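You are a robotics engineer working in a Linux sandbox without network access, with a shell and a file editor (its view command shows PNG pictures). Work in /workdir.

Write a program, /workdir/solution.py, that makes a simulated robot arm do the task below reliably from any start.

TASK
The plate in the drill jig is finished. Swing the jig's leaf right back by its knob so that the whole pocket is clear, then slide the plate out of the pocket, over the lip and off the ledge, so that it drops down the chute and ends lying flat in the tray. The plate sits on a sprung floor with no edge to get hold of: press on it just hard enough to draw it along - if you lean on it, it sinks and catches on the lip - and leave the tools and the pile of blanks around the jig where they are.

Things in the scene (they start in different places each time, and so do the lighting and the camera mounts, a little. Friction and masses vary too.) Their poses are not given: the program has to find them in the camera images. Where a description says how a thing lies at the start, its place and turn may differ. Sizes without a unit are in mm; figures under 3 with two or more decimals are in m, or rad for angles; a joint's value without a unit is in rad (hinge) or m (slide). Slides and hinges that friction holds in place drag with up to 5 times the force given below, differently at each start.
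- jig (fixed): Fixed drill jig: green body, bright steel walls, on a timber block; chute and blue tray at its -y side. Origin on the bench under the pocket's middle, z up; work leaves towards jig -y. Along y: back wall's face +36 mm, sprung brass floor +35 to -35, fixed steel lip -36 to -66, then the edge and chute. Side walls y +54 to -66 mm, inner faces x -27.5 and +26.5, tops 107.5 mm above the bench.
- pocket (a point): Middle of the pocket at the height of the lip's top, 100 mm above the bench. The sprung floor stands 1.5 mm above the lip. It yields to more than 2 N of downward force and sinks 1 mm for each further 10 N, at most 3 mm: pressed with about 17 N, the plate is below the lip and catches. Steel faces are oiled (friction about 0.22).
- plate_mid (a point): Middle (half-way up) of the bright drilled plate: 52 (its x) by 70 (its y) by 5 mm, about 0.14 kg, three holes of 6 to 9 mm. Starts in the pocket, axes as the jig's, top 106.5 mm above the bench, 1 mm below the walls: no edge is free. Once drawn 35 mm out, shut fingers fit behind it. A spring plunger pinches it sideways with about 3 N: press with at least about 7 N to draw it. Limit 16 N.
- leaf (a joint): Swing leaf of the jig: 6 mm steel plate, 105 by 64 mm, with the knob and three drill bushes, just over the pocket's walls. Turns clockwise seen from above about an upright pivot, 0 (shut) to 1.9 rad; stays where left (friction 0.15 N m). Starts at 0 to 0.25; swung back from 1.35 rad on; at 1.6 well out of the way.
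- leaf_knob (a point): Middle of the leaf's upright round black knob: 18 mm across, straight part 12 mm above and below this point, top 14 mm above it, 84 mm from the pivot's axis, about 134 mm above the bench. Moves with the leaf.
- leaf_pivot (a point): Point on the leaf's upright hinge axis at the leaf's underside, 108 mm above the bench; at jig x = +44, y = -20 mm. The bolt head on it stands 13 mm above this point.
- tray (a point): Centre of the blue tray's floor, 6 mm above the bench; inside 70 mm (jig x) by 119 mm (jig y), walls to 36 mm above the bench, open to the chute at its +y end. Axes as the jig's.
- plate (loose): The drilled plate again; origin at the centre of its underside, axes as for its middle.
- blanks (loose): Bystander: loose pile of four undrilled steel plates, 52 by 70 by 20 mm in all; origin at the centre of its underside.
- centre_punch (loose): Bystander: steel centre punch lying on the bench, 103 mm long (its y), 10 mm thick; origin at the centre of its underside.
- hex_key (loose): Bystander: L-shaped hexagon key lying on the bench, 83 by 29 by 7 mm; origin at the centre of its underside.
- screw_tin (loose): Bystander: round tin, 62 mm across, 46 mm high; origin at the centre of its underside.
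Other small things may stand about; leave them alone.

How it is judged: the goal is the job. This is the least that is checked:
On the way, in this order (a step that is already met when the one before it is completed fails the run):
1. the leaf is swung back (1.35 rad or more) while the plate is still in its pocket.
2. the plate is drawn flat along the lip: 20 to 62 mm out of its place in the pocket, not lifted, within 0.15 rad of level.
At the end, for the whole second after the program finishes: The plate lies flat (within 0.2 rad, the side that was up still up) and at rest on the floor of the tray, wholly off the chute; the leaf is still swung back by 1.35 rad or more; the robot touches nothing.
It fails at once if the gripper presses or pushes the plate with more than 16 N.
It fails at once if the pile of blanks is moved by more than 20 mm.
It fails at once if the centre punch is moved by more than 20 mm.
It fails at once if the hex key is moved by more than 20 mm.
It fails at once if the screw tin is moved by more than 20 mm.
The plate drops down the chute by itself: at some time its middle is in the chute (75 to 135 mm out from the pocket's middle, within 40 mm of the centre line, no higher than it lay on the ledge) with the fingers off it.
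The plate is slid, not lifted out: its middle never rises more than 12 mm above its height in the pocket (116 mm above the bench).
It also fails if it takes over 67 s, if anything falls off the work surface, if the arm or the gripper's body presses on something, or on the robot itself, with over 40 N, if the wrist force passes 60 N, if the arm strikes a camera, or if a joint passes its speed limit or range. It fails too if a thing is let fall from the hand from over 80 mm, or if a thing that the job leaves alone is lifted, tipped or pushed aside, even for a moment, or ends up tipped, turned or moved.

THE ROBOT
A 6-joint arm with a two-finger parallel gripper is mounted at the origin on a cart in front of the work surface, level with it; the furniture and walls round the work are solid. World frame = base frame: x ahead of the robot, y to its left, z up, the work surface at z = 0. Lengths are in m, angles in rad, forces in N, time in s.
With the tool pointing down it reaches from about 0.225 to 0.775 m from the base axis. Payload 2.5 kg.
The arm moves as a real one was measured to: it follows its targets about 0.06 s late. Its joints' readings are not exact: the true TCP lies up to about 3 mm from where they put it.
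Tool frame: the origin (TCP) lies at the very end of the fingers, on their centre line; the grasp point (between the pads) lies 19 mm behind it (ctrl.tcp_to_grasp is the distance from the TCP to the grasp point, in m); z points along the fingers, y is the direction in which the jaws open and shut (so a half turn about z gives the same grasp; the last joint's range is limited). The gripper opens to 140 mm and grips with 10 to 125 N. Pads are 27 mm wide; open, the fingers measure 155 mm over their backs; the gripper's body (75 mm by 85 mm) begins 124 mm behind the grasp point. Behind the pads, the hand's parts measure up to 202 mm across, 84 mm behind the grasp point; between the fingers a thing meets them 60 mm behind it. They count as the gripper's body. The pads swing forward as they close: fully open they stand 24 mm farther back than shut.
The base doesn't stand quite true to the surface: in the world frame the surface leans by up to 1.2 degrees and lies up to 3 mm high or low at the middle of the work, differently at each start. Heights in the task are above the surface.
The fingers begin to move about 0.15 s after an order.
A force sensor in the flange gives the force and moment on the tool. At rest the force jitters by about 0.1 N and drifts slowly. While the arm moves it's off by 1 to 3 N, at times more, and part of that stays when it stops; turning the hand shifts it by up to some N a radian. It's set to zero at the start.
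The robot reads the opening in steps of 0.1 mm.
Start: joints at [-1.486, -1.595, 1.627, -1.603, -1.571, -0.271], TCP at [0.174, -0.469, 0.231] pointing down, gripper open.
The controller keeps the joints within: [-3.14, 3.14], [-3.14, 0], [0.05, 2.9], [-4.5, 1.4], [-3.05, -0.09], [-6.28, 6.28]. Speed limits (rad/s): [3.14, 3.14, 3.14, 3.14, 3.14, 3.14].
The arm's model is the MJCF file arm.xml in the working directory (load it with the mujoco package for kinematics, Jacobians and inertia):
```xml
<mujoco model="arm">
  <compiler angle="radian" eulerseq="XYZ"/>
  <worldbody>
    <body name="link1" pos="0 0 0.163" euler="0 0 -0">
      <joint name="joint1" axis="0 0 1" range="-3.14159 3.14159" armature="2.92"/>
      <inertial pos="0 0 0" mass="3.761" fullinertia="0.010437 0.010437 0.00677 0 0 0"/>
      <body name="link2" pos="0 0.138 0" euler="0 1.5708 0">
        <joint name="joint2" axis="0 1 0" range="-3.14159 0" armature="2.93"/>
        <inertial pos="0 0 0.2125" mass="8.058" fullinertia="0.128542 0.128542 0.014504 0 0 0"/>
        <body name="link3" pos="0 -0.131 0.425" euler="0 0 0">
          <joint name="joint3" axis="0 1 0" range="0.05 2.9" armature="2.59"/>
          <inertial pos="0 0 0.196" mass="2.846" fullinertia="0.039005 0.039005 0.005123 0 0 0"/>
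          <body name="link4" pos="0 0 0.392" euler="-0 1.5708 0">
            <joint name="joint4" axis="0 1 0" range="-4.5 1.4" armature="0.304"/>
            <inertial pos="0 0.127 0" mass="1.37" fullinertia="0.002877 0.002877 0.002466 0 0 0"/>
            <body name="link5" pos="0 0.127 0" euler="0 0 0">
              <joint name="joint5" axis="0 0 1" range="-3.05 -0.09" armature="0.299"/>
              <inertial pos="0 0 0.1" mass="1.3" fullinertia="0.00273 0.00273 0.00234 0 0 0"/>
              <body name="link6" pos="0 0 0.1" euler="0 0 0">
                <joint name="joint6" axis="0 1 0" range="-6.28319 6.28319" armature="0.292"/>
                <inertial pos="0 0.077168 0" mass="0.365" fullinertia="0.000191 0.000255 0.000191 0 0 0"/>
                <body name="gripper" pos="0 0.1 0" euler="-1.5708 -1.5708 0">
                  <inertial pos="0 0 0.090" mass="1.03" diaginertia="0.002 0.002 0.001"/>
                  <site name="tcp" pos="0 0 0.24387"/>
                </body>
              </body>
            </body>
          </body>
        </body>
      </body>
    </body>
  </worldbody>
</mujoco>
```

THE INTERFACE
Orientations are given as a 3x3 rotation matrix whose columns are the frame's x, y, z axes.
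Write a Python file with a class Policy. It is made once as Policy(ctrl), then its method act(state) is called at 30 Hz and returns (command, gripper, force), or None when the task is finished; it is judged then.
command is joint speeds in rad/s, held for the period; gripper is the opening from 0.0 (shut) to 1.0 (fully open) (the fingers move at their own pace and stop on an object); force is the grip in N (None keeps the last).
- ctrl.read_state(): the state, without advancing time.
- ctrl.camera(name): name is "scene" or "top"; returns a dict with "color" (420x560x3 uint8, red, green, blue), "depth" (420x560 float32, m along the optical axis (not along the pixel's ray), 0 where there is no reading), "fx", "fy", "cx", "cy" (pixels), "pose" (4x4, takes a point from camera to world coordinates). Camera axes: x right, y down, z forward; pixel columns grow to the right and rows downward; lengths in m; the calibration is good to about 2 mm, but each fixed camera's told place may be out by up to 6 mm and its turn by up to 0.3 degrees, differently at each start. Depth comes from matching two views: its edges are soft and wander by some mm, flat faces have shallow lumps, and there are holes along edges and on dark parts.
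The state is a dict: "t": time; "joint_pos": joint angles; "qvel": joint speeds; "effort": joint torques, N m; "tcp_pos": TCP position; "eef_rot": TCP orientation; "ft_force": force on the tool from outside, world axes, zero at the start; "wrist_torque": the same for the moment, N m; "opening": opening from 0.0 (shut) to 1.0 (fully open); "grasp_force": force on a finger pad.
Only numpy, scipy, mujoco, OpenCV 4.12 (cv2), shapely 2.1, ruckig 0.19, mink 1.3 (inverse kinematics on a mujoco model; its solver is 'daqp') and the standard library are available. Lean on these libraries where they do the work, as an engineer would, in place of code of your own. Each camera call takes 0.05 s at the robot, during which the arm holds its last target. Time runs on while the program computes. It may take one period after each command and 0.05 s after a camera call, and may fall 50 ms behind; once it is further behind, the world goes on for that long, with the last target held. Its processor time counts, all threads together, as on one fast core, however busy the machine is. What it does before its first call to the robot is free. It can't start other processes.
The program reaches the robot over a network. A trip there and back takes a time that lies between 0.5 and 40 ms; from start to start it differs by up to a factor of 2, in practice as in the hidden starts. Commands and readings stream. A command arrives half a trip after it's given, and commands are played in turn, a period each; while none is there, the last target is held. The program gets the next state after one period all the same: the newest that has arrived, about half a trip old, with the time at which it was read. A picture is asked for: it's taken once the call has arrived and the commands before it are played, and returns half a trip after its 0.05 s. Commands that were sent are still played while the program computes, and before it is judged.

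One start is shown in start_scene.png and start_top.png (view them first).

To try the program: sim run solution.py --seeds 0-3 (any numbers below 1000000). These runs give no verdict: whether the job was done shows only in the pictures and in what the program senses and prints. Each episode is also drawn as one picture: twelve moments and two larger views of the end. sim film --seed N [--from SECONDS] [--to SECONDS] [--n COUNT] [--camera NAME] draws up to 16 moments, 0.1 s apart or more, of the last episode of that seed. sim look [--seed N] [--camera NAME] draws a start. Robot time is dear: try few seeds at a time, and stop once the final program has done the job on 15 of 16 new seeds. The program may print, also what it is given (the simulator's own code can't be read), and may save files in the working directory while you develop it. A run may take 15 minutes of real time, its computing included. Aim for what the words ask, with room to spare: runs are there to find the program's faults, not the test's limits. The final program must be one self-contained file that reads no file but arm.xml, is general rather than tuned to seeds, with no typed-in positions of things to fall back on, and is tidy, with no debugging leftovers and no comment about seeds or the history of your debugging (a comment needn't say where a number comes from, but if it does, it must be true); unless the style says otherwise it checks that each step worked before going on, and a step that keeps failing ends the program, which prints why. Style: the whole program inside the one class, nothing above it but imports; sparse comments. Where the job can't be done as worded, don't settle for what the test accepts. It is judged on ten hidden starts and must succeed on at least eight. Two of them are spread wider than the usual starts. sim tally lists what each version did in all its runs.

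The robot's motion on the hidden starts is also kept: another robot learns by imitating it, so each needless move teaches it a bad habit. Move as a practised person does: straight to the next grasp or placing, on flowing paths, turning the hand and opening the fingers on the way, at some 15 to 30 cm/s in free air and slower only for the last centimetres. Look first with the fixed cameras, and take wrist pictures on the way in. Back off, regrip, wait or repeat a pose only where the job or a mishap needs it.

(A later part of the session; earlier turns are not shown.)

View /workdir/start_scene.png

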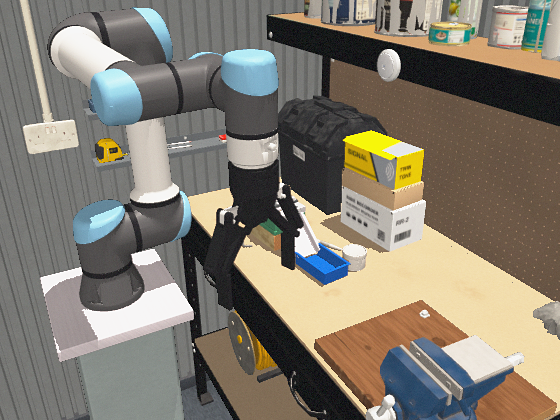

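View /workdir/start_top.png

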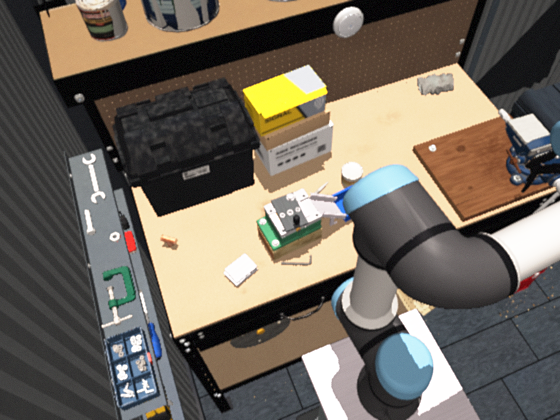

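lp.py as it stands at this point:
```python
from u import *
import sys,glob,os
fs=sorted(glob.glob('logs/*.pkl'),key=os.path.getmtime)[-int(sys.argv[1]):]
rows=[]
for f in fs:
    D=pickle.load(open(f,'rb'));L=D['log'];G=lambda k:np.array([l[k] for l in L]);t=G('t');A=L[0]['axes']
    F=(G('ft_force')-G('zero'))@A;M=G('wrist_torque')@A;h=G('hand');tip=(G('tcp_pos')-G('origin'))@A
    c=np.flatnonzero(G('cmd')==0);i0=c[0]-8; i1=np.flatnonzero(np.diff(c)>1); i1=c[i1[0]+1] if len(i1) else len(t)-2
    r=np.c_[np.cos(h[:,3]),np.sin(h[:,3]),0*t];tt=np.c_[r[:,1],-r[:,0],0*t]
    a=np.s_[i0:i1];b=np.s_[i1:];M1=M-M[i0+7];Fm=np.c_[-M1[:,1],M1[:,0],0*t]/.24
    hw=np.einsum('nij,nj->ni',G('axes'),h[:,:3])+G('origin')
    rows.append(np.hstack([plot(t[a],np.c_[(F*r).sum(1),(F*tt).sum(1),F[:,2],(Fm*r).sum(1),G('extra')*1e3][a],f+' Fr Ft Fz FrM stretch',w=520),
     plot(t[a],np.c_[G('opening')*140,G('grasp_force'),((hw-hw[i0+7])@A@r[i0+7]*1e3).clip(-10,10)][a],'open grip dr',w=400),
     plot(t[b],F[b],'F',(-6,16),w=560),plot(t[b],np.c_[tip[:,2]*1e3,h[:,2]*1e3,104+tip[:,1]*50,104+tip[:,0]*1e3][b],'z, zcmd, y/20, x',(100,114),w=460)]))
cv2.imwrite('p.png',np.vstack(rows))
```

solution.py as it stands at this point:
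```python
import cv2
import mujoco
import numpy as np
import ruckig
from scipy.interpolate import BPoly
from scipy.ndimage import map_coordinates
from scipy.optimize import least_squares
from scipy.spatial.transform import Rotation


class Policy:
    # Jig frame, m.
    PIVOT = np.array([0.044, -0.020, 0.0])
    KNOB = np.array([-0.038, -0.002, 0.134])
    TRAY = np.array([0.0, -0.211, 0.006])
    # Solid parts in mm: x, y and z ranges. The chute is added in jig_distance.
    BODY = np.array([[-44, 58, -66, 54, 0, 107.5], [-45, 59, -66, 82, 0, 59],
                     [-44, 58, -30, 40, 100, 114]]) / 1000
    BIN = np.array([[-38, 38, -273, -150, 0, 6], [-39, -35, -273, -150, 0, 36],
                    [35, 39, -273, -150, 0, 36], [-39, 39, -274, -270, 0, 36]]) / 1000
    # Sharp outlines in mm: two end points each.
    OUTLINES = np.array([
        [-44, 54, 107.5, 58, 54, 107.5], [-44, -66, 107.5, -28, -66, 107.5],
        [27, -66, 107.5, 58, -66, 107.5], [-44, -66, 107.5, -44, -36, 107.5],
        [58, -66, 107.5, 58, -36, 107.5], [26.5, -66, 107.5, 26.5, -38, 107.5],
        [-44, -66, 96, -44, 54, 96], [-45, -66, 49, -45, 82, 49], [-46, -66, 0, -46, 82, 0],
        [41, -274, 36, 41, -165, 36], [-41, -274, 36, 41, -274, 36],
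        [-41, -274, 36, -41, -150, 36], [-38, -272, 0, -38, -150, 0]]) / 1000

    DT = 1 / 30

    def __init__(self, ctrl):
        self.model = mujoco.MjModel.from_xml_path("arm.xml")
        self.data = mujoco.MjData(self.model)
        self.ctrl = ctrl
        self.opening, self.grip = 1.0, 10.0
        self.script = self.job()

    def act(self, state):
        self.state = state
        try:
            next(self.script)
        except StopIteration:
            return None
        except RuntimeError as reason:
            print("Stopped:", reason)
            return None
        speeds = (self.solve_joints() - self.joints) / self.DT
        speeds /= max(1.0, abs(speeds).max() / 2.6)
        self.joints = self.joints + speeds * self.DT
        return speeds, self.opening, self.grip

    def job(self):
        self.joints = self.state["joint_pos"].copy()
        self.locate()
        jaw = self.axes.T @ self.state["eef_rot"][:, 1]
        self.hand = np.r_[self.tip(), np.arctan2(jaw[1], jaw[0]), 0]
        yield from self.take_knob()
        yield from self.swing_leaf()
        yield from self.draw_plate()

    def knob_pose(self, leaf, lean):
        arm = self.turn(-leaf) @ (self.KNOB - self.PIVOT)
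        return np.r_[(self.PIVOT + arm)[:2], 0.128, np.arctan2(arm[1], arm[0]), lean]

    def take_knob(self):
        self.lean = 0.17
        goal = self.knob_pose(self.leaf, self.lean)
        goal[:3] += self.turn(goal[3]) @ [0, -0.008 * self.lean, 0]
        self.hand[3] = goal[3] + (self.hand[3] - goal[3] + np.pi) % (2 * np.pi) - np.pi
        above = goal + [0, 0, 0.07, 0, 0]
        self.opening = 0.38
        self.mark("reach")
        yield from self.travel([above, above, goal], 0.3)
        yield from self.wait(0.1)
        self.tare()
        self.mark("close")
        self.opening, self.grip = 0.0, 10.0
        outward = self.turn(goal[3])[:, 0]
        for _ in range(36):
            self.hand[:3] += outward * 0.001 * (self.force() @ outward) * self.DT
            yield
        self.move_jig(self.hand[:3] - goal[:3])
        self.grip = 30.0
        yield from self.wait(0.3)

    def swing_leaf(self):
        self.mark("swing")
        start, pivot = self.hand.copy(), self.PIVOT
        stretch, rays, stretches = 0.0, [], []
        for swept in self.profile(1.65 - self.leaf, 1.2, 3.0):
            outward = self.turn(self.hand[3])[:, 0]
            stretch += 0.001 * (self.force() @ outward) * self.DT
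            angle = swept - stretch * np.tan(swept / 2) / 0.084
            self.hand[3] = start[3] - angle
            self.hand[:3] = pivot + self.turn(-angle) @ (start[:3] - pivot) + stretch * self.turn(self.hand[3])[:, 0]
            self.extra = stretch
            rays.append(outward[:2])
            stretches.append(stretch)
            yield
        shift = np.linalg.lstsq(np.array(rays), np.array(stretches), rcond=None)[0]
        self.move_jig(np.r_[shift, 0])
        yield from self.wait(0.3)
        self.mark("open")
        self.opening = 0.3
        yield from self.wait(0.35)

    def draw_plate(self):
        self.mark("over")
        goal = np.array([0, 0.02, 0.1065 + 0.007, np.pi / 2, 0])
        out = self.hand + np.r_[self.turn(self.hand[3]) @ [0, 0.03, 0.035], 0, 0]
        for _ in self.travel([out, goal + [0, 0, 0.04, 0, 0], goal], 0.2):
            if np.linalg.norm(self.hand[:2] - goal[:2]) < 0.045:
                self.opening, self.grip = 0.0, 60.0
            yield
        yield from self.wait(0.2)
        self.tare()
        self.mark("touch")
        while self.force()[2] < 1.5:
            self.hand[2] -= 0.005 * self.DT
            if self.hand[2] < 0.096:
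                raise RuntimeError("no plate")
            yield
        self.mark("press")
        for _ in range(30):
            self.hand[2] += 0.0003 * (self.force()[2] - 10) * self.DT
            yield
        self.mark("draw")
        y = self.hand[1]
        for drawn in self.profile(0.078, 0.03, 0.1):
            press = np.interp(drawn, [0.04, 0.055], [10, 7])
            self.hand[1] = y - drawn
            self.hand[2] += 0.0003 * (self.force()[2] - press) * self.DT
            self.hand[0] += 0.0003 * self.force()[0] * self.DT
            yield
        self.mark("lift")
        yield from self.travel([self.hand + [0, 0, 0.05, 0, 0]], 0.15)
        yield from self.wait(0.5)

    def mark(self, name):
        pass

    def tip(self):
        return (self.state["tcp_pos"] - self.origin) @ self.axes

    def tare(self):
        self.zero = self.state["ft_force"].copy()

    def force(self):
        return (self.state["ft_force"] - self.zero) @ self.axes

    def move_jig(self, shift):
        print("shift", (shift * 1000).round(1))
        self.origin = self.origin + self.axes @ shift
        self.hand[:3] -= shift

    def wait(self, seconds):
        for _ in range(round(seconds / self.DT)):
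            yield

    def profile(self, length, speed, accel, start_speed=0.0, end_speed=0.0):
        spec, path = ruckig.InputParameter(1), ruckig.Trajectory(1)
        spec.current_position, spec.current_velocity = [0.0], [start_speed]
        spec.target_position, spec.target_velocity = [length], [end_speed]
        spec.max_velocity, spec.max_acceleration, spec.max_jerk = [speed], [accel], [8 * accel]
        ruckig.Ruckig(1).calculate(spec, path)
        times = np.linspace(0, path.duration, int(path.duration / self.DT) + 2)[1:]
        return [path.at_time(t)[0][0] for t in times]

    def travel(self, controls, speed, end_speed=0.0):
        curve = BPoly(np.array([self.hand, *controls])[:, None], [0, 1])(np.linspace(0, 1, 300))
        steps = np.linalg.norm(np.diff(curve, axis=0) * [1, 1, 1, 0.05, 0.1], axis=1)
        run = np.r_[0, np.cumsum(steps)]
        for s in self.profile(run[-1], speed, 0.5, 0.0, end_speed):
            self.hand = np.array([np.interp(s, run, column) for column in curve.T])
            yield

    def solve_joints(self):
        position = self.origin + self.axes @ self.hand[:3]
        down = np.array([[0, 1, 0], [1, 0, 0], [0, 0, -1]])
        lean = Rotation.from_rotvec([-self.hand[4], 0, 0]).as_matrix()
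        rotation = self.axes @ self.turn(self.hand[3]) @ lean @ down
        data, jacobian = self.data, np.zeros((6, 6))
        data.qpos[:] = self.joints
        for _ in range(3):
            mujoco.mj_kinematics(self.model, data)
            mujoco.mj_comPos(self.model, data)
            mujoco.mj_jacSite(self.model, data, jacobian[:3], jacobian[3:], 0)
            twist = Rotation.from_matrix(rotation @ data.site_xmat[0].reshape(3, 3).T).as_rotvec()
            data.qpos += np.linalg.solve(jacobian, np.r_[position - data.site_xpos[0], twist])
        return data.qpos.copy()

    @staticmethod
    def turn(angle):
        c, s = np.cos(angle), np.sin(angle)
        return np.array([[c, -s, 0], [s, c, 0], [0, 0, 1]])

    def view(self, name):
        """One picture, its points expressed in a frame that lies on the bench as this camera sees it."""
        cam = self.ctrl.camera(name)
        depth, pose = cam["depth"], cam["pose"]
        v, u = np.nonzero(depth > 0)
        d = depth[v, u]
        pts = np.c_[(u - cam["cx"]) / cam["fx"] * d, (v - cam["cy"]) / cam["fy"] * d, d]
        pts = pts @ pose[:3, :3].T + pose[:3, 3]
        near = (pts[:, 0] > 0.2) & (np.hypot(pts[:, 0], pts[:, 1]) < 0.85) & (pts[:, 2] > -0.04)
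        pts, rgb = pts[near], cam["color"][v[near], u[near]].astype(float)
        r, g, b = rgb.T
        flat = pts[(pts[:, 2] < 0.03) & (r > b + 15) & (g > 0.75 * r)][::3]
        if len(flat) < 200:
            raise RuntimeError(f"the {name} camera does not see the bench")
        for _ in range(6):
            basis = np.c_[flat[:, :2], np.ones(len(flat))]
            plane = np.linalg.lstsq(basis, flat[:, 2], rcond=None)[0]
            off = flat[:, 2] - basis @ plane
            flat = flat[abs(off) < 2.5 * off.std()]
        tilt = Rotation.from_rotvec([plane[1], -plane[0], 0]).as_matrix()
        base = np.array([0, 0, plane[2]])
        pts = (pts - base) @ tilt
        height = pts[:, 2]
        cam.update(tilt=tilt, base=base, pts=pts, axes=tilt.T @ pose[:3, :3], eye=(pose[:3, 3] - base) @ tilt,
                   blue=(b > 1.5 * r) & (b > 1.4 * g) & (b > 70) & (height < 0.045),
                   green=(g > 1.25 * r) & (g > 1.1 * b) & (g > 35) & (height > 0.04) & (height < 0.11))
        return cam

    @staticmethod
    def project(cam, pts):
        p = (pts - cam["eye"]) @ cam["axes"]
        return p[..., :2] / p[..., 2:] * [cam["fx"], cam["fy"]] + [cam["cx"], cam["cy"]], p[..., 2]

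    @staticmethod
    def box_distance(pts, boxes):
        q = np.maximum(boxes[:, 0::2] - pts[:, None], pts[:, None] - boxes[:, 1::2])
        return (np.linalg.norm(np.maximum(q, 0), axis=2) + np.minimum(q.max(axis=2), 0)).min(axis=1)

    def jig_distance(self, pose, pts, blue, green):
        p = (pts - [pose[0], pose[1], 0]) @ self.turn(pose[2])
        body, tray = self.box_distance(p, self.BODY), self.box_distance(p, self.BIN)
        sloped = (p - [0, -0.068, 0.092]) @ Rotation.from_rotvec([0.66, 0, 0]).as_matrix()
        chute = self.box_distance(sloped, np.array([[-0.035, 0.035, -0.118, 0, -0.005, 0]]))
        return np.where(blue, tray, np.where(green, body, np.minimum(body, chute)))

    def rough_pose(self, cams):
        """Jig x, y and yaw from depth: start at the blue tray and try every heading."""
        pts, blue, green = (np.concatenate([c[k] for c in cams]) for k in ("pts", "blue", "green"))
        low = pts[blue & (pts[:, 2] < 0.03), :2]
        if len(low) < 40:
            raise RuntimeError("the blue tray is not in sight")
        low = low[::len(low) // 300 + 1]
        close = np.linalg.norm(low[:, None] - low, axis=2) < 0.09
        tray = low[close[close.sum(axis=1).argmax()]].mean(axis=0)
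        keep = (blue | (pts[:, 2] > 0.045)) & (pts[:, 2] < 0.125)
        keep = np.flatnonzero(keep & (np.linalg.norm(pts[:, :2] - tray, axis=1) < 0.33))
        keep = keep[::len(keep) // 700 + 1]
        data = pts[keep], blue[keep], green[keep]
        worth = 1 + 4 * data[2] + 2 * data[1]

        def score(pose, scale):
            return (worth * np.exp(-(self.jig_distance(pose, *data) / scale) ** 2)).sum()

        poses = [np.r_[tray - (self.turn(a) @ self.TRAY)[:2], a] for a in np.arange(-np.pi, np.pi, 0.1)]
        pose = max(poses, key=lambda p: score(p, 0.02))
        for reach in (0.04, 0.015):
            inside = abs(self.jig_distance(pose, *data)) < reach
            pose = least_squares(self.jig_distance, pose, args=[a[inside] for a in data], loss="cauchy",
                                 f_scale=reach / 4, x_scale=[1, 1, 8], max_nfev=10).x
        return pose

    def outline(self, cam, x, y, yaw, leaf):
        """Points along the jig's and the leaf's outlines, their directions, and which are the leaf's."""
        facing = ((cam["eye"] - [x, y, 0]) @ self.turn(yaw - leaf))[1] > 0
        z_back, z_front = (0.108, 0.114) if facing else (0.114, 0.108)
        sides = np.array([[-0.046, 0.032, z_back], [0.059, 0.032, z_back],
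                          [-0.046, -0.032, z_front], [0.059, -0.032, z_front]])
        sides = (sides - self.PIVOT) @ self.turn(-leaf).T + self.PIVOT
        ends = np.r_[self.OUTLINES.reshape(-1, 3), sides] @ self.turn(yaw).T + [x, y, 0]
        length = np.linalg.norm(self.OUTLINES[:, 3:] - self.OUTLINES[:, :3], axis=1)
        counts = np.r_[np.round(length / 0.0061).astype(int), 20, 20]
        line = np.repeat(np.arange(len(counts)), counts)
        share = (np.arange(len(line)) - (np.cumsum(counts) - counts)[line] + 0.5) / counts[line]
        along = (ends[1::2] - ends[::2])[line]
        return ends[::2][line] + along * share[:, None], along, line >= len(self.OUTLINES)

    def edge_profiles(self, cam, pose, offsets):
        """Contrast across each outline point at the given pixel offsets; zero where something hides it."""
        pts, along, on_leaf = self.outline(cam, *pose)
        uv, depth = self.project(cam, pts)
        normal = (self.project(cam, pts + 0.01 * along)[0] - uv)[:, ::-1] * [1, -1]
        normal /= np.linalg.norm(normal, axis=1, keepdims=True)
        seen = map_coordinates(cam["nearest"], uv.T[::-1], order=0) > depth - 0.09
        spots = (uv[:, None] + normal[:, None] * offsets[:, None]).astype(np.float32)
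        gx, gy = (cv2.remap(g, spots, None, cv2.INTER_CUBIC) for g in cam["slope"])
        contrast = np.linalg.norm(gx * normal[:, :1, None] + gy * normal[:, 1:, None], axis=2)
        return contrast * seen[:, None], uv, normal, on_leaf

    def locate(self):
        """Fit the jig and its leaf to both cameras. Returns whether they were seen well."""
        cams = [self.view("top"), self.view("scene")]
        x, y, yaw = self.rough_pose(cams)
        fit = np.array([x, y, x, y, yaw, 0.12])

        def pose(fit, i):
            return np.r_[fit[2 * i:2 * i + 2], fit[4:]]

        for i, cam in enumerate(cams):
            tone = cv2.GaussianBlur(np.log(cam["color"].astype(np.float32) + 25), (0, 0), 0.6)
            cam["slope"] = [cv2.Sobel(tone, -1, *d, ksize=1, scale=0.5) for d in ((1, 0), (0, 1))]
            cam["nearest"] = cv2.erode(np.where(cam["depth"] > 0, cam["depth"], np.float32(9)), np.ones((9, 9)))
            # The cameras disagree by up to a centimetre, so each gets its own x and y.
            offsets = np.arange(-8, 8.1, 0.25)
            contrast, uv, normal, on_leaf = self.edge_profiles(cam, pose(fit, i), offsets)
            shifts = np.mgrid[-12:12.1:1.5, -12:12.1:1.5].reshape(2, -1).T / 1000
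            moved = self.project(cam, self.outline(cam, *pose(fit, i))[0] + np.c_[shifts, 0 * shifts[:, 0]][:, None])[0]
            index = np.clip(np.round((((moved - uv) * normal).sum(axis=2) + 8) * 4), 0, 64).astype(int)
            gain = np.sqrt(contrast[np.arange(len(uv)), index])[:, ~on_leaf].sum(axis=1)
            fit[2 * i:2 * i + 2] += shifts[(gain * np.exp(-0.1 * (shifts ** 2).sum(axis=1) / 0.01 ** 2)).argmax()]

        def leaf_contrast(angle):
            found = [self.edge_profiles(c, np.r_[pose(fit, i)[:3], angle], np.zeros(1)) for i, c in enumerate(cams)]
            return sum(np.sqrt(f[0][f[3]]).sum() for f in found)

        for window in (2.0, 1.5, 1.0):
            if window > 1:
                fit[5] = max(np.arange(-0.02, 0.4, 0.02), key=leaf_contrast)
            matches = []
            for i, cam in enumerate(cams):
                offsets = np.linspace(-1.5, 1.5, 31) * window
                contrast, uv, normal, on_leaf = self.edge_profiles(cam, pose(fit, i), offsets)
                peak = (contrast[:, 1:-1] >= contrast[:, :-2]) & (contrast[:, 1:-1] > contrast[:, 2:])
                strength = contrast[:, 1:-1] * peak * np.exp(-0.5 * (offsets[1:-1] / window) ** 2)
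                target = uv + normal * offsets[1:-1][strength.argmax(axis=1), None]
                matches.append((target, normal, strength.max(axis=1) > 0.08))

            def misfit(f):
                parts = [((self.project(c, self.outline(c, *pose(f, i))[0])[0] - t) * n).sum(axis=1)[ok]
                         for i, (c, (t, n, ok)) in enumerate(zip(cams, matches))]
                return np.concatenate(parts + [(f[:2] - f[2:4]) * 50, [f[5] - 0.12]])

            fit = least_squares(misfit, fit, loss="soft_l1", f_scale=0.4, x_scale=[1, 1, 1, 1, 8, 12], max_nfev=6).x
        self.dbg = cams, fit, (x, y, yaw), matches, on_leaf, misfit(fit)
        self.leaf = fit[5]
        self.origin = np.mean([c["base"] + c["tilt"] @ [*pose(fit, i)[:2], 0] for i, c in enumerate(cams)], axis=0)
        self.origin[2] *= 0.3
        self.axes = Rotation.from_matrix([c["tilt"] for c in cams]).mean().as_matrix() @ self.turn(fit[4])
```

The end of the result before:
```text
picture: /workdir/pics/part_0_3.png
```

```bash
cd /workdir; cat > zf.py <<'E'
import cv2,numpy as np,sys
rows=[]
for f in sys.argv[1:]:
    im=cv2.imread(f);b=im[675:]
    rows.append(np.hstack([cv2.resize(b[140:270,260:440],None,fx=5,fy=5,interpolation=cv2.INTER_CUBIC),cv2.resize(b[200:330,850:1030],None,fx=5,fy=5,interpolation=cv2.INTER_CUBIC)]))
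cv2.imwrite('z.png',np.vstack(rows))
E
python zf.py pics/film_14_2.png pics/film_14_3.png; python - <<'E'
import pickle,numpy as np
np.set_printoptions(suppress=True,linewidth=200)
D=pickle.load(open('/workdir/logs/492_49.pkl','rb'))
for l in D['log']:
    if 10.4<l['t']<14.5 and (11.5<l['t']<12.3 or round(l['t']*30)%3==0):
        A=l['axes'];print(round(l['t'],2),((l['tcp_pos']-l['origin'])@A*1e3).round(2),(l['hand'][:3]*1e3).round(2),((l['ft_force']-l['zero'])@A).round(1),(l['wrist_torque']@A).round(2),round(l['opening']*140,1),round(l['grasp_force'],1))
E
```

View /workdir/z.png

```text
10.41 [ -0.01  20.   104.12] [  0.    20.   103.67] [-0.1  0.1 -0.3] [-0.05  0.05  0.02] 0.0 0.0
10.51 [ -0.    19.99 103.63] [  0.    20.   103.17] [-0.3  0.2  0.2] [-0.05  0.05  0.03] 0.0 0.0
10.61 [  0.01  20.   103.13] [  0.    20.   102.67] [-0.3  0.4  1.3] [0.   0.18 0.03] 0.0 0.7
10.71 [  0.03  20.01 102.81] [  0.    20.   102.47] [-1.9  0.5  4.4] [0.07 0.65 0.04] 0.0 2.1
10.81 [  0.03  20.01 102.68] [  0.    20.   102.31] [-2.6  0.7  5.5] [0.1  0.89 0.03] 0.0 2.7
10.91 [  0.04  20.02 102.58] [  0.    20.   102.19] [-2.7  0.5  6.3] [0.1  1.02 0.04] 0.0 3.1
11.01 [  0.05  20.01 102.5 ] [  0.    20.   102.09] [-3.  1.  7.] [0.13 1.16 0.03] 0.0 3.6
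11.11 [  0.05  20.01 102.43] [  0.    20.   102.01] [-3.5  0.7  7.6] [0.14 1.23 0.03] 0.0 3.8
11.21 [  0.05  20.01 102.38] [  0.    20.   101.94] [-3.5  0.9  8. ] [0.16 1.33 0.03] 0.0 4.1
11.31 [  0.06  20.01 102.34] [  0.    20.   101.89] [-3.8  0.9  8.3] [0.16 1.39 0.02] 0.0 4.3
11.41 [  0.06  20.01 102.31] [  0.    20.   101.85] [-3.9  1.   8.7] [0.17 1.44 0.03] 0.0 4.4
11.51 [  0.07  20.01 102.29] [  0.    20.   101.81] [-4.5  0.9  8.9] [0.18 1.51 0.02] 0.0 4.6
11.54 [  0.06  20.01 102.27] [  0.   20.  101.8] [-4.3  0.7  8.9] [0.18 1.48 0.02] 0.0 4.5
11.57 [  0.06  20.02 102.26] [  0.    20.   101.79] [-4.6  1.   9. ] [0.18 1.51 0.02] 0.0 4.6
11.61 [  0.07  20.01 102.26] [  0.    20.   101.78] [-4.4  1.   9.3] [0.18 1.54 0.03] 0.0 4.7
11.64 [  0.06  20.02 102.25] [ -0.05  20.   101.77] [-4.6  1.   9.1] [0.18 1.54 0.02] 0.0 4.7
11.68 [  0.06  20.01 102.23] [ -0.09  19.96 101.77] [-4.6  0.7  9.3] [0.19 1.53 0.02] 0.0 4.7
11.71 [  0.06  19.99 102.24] [ -0.13  19.87 101.76] [-4.3  1.4  9.4] [0.2  1.45 0.02] 0.0 4.7
11.74 [  0.05  19.97 102.24] [ -0.17  19.69 101.75] [-3.7  1.3  8.9] [0.23 1.3  0.02] 0.0 4.5
11.78 [  0.03  19.92 102.24] [ -0.2   19.4  101.74] [-3.3  1.5  8.7] [0.36 1.18 0.03] 0.0 4.4
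11.81 [  0.02  19.88 102.24] [ -0.24  19.   101.72] [-3.3  2.6  8.3] [0.66 1.07 0.03] 0.0 4.4
11.84 [  0.02  19.79 102.23] [ -0.26  18.49 101.7 ] [-2.7  4.   7.9] [1.05 0.86 0.02] 0.0 4.3
11.88 [  0.09  19.54 102.25] [ -0.27  17.87 101.67] [-0.7  3.3  7.3] [0.95 0.34 0.04] 0.0 3.7
11.91 [  0.14  19.13 102.25] [ -0.27  17.13 101.64] [0.1 3.2 6.9] [0.94 0.19 0.03] 0.0 3.7
11.94 [  0.17  18.6  102.24] [ -0.27  16.3  101.61] [-0.2  3.9  7.5] [0.98 0.13 0.01] 0.0 3.8
11.97 [  0.2   17.96 102.23] [ -0.27  15.38 101.59] [-0.1  3.6  7.4] [1.02 0.12 0.02] 0.0 4.0
12.01 [  0.23  17.22 102.23] [ -0.27  14.41 101.56] [-0.   3.5  7.6] [1.06 0.12 0.03] 0.0 4.1
12.04 [  0.24  16.37 102.21] [ -0.28  13.41 101.54] [-0.4  3.8  8. ] [1.08 0.12 0.02] 0.0 4.2
12.07 [  0.26  15.44 102.21] [ -0.28  12.41 101.52] [0.  3.1 7.9] [1.08 0.1  0.03] 0.0 4.2
12.11 [  0.27  14.48 102.19] [ -0.28  11.42 101.51] [0.1 3.7 8.7] [1.08 0.1  0.01] 0.0 4.3
12.14 [  0.27  13.5  102.17] [ -0.27  10.42 101.5 ] [0.2 3.8 8.5] [1.09 0.09 0.02] 0.0 4.3
12.18 [  0.29  12.49 102.18] [ -0.27   9.42 101.49] [0.3 3.8 9.1] [1.12 0.08 0.02] 0.0 4.4
12.21 [  0.29  11.48 102.17] [ -0.28   8.42 101.48] [-0.5  4.   9.1] [1.12 0.09 0.01] 0.0 4.4
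12.24 [  0.29  10.49 102.15] [ -0.28   7.43 101.47] [-0.1  3.6  9. ] [1.12 0.09 0.03] 0.0 4.4
12.28 [  0.29   9.49 102.14] [ -0.28   6.43 101.46] [-0.   3.9  9. ] [1.13 0.09 0.02] 0.0 4.4
12.31 [  0.31   8.49 102.15] [ -0.28   5.43 101.45] [-0.1  3.9  8.9] [1.14 0.09 0.02] 0.0 4.4
12.41 [  0.3    5.51 102.11] [ -0.28   2.44 101.41] [0.2 3.5 9.1] [1.16 0.09 0.03] 0.0 4.5
12.51 [  0.31   2.52 102.09] [ -0.29  -0.55 101.38] [-0.5  4.3  8.8] [1.17 0.09 0.02] 0.0 4.5
12.61 [  0.31  -0.47 102.07] [ -0.29  -3.54 101.34] [0.1 4.2 8.6] [1.2  0.08 0.03] 0.0 4.6
12.71 [  0.32  -3.46 102.03] [ -0.28  -6.53 101.31] [-0.   4.4  9. ] [1.21 0.08 0.02] 0.0 4.7
12.81 [  0.32  -6.45 102.01] [ -0.29  -9.53 101.3 ] [-0.2  4.3  9.8] [1.25 0.09 0.02] 0.0 4.7
12.91 [  0.33  -9.44 102.  ] [ -0.28 -12.52 101.27] [0.6 4.5 8.9] [1.23 0.07 0.01] 0.0 4.7
13.01 [  0.33 -12.44 101.97] [ -0.27 -15.51 101.25] [0.1 4.3 9.4] [1.27 0.1  0.02] 0.0 4.8
13.11 [  0.35 -15.42 101.95] [ -0.28 -18.5  101.23] [-0.2  3.9  9.3] [1.26 0.09 0.04] 0.0 4.8
13.21 [  0.35 -18.42 101.94] [ -0.28 -21.49 101.21] [-0.3  4.7  9.6] [1.28 0.07 0.02] 0.0 4.8
13.31 [  0.34 -21.42 101.92] [ -0.29 -24.48 101.21] [-0.5  4.3  9.5] [1.27 0.08 0.02] 0.0 4.7
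13.41 [  0.32 -24.41 101.91] [ -0.29 -27.48 101.24] [0.  3.7 9.2] [1.25 0.06 0.02] 0.0 4.6
13.51 [  0.3  -27.42 101.91] [ -0.28 -30.47 101.27] [0.4 4.4 8.8] [1.22 0.07 0.02] 0.0 4.5
13.61 [  0.29 -30.42 101.92] [ -0.29 -33.46 101.27] [-0.1  3.8  7.5] [1.18 0.07 0.02] 0.0 4.3
13.71 [  0.26 -33.42 101.91] [ -0.29 -36.45 101.31] [-0.2  3.6  7.9] [1.13 0.06 0.03] 0.0 4.1
13.81 [  0.24 -36.43 101.91] [ -0.3  -39.44 101.35] [-0.5  3.2  8.2] [1.08 0.06 0.01] 0.0 4.0
13.91 [  0.21 -39.43 101.92] [ -0.3  -42.44 101.36] [0.1 3.6 7.2] [1.04 0.05 0.01] 0.0 3.8
14.01 [  0.18 -42.44 101.9 ] [ -0.31 -45.43 101.36] [-0.2  3.5  7.4] [1.01 0.06 0.02] 0.0 3.7
14.11 [  0.15 -45.43 101.89] [ -0.33 -48.42 101.36] [-0.4  3.9  6.7] [1.   0.04 0.03] 0.0 3.5
14.21 [  0.11 -48.44 101.85] [ -0.34 -51.41 101.35] [-0.2  3.   6.3] [0.92 0.02 0.01] 0.0 3.1
14.31 [ -0.26 -51.67 101.48] [ -0.34 -54.3  101.17] [ 0.3  0.7 -0.7] [-0.04  0.06  0.03] 0.0 0.0
14.41 [ -0.33 -54.51 101.18] [ -0.33 -56.49 100.95] [ 0.3  0.  -0.3] [-0.07  0.05  0.03] 0.0 0.0
```

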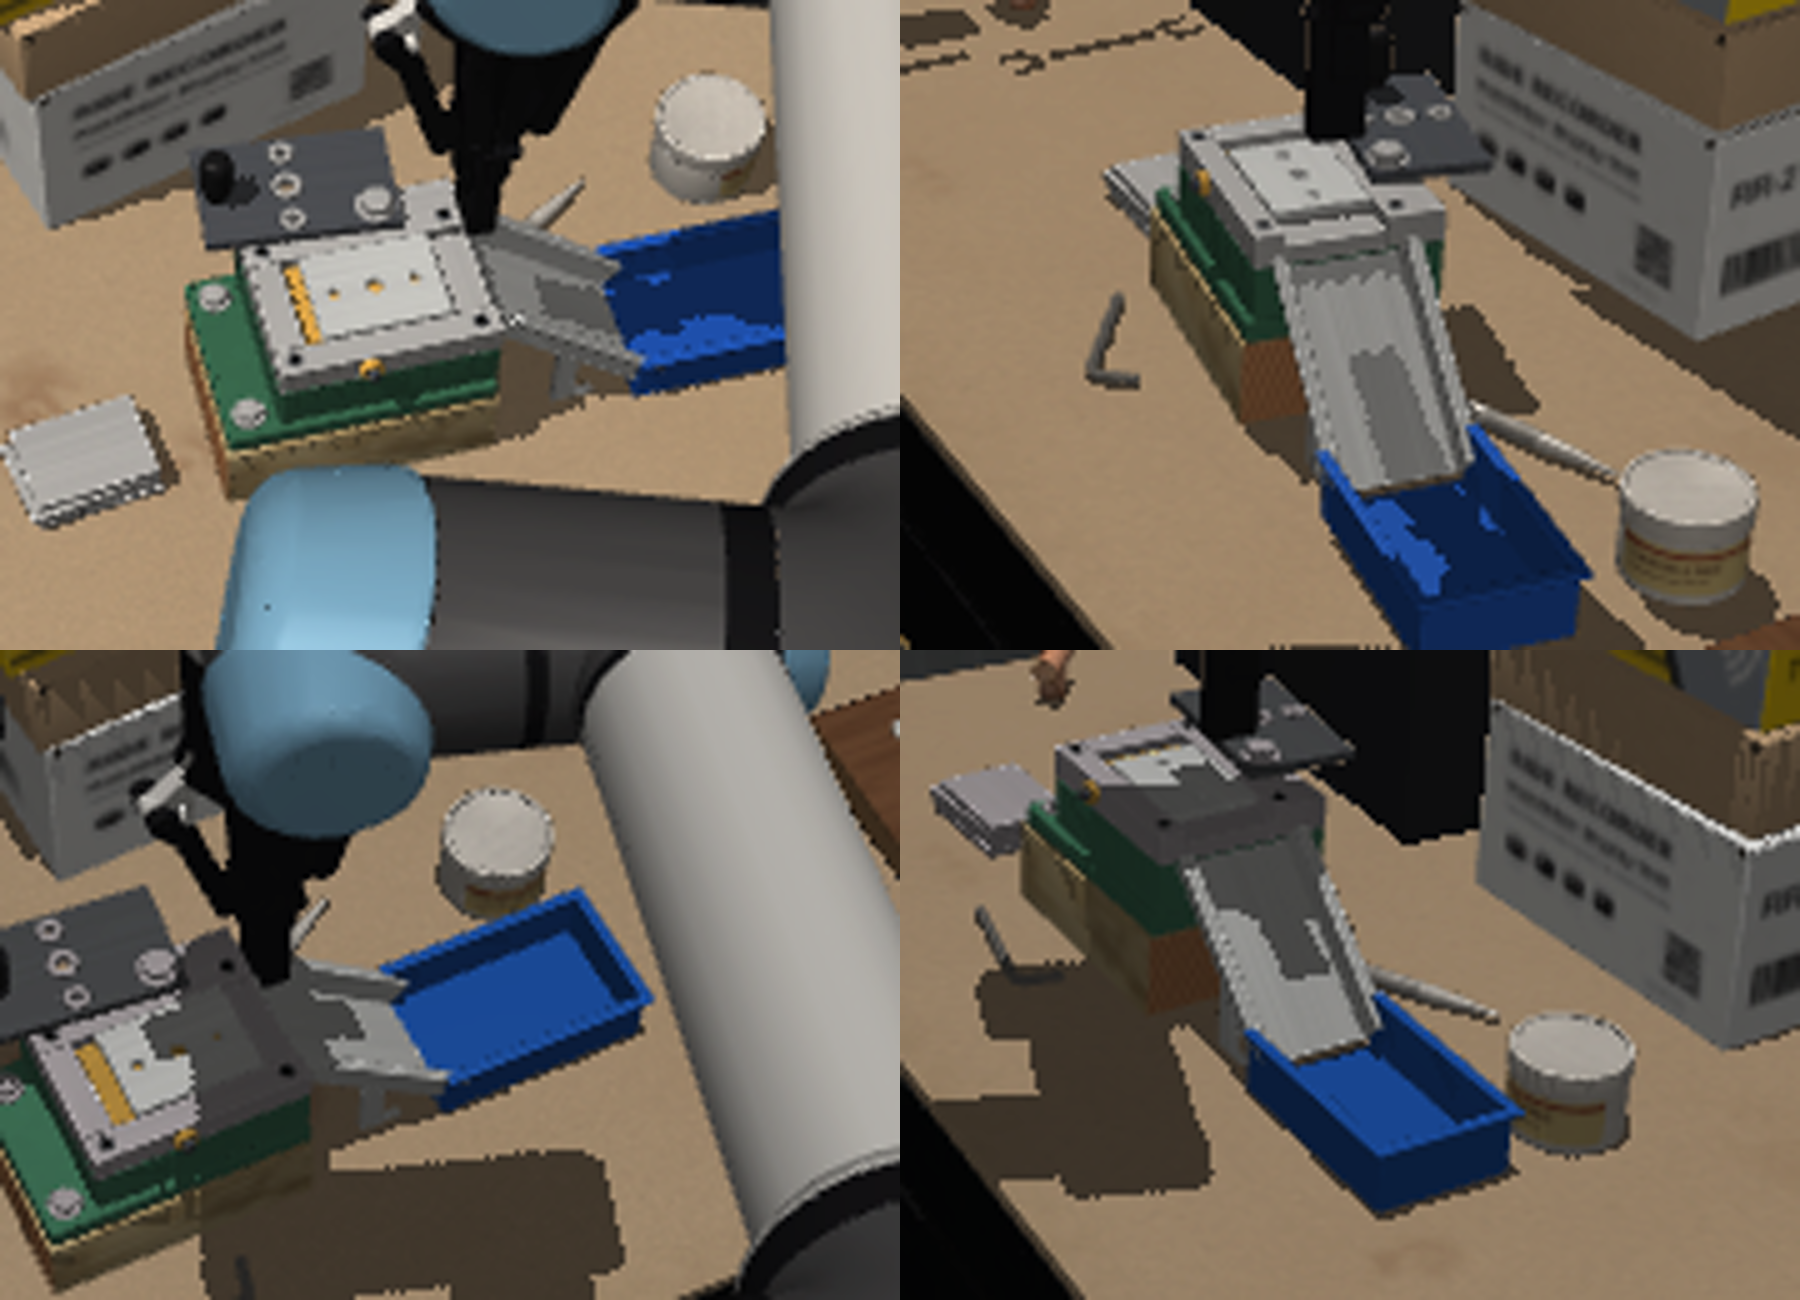

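```bash
cd /workdir; python - <<'E'
s=open('solution.py').read()
a=s.index('        for _ in range(30):\n            self.hand[2] +=');b=s.index('    def mark(')
s=s[:a]+'''        for _ in range(30):
            self.hand[2] += 0.0004 * (self.force()[2] - 12.5) * self.DT
            self.hand[0] += 0.0005 * self.force()[0] * self.DT
            yield
        self.mark("draw")
        y = self.hand[1]
        for drawn in self.profile(0.045, 0.015, 0.05):
            press = 12.5
            self.hand[1] = y - drawn
            self.hand[2] += 0.0004 * (self.force()[2] - press) * self.DT
            self.hand[0] += 0.0005 * self.force()[0] * self.DT
            yield
        self.ctrl.camera("top"), self.ctrl.camera("scene")
        y = self.hand[1]
        for drawn in self.profile(0.033, 0.03, 0.1):
            press = 10
            self.hand[1] = y - drawn
            self.hand[2] += 0.0004 * (self.force()[2] - press) * self.DT
            self.hand[0] += 0.0005 * self.force()[0] * self.DT
            yield
        self.mark("lift")
        yield from self.travel([self.hand + [0, 0, 0.05, 0, 0]], 0.15)
        yield from self.wait(0.5)
        self.ctrl.camera("top"), self.ctrl.camera("scene")

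'''+s[b:]
open('solution.py','w').write(s)
s=open('lp.py').read()
s=s.replace("plot(t[b],F[b],'F',(-6,16),w=560)","plot(t[b],np.c_[F,2*G('grasp_force'),(M[:,0]-M[i1+30,0])/.3][b],'F, 2*pad, Mx/.3',(-4,16),w=560)").replace('(100,114)','(98,114)')
s+='''
rows=[]
for f in fs:
    D=pickle.load(open(f,'rb'));l=D['log'][0];r=[]
    for n,i,c in D['pics'][2:][-4:]:
        p=np.linalg.inv(c['pose'])@np.r_[l['origin']+l['axes']@[0,-.1,.06],1];u=int(p[0]/p[2]*c['fx']+c['cx']);v=int(p[1]/p[2]*c['fy']+c['cy'])
        r.append(cv2.resize(c['color'][v-55:v+55,u-75:u+75,::-1],None,fx=3,fy=3,interpolation=cv2.INTER_CUBIC))
    if r: rows.append(np.hstack(r+[r[0]*0]*(4-len(r))))
if rows: cv2.imwrite('z.png',np.vstack(rows))
'''
open('lp.py','w').write(s)
E
cat solution.py wrap.txt > dev.py; sim run dev.py --seeds 2-4; python lp.py 3
```

View /workdir/p.png

View /workdir/z.png

```text
seed 2: ran (19.45 s, 0.17 s of it while the program computed)
  peaks (forces smoothed over 0.04 s; joint_speed as a share of its limit): {'wrist_N': 13.55, 'joint_speed': 0.47}
  printed:
    shift [ 1.6 -0.6  0. ]
    shift [-0.7 -0.7  0. ]
    log 511_-73 yaw -0.18 leaf 0.15 [('reach', 0.0), ('close', 2.92), ('swing', 4.42), ('open', 6.53), ('over', 6.86), ('touch', 8.16), ('press', 10.62), ('draw', 11.62), ('lift', 16.7)]
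seed 3: ran (19.47 s, 0.17 s of it while the program computed)
  peaks (forces smoothed over 0.04 s; joint_speed as a share of its limit): {'wrist_N': 13.48, 'joint_speed': 0.47}
  printed:
    shift [ 0.3 -0.1  0. ]
    shift [-0.   1.7  0. ]
    log 492_49 yaw 0.04 leaf 0.03 [('reach', 0.0), ('close', 3.14), ('swing', 4.64), ('open', 6.84), ('over', 7.17), ('touch', 8.47), ('press', 10.64), ('draw', 11.64), ('lift', 16.72)]
seed 4: ran (18.48 s, 0.17 s of it while the program computed)
  peaks (forces smoothed over 0.04 s; joint_speed as a share of its limit): {'wrist_N': 21.26, 'joint_speed': 0.47}
  printed:
    shift [ 3.5 -1.4  0. ]
    shift [1.9 4.8 0. ]
    log 448_73 yaw -0.17 leaf 0.16 [('reach', 0.0), ('close', 3.31), ('swing', 4.81), ('open', 6.88), ('over', 7.21), ('touch', 8.51), ('press', 9.71), ('draw', 10.71), ('lift', 15.78)]
seed 2 drawn, picture: /workdir/pics/film_17_2.png
seed 3 drawn, picture: /workdir/pics/film_17_3.png
seed 4 drawn, picture: /workdir/pics/film_17_4.png
3 run
```

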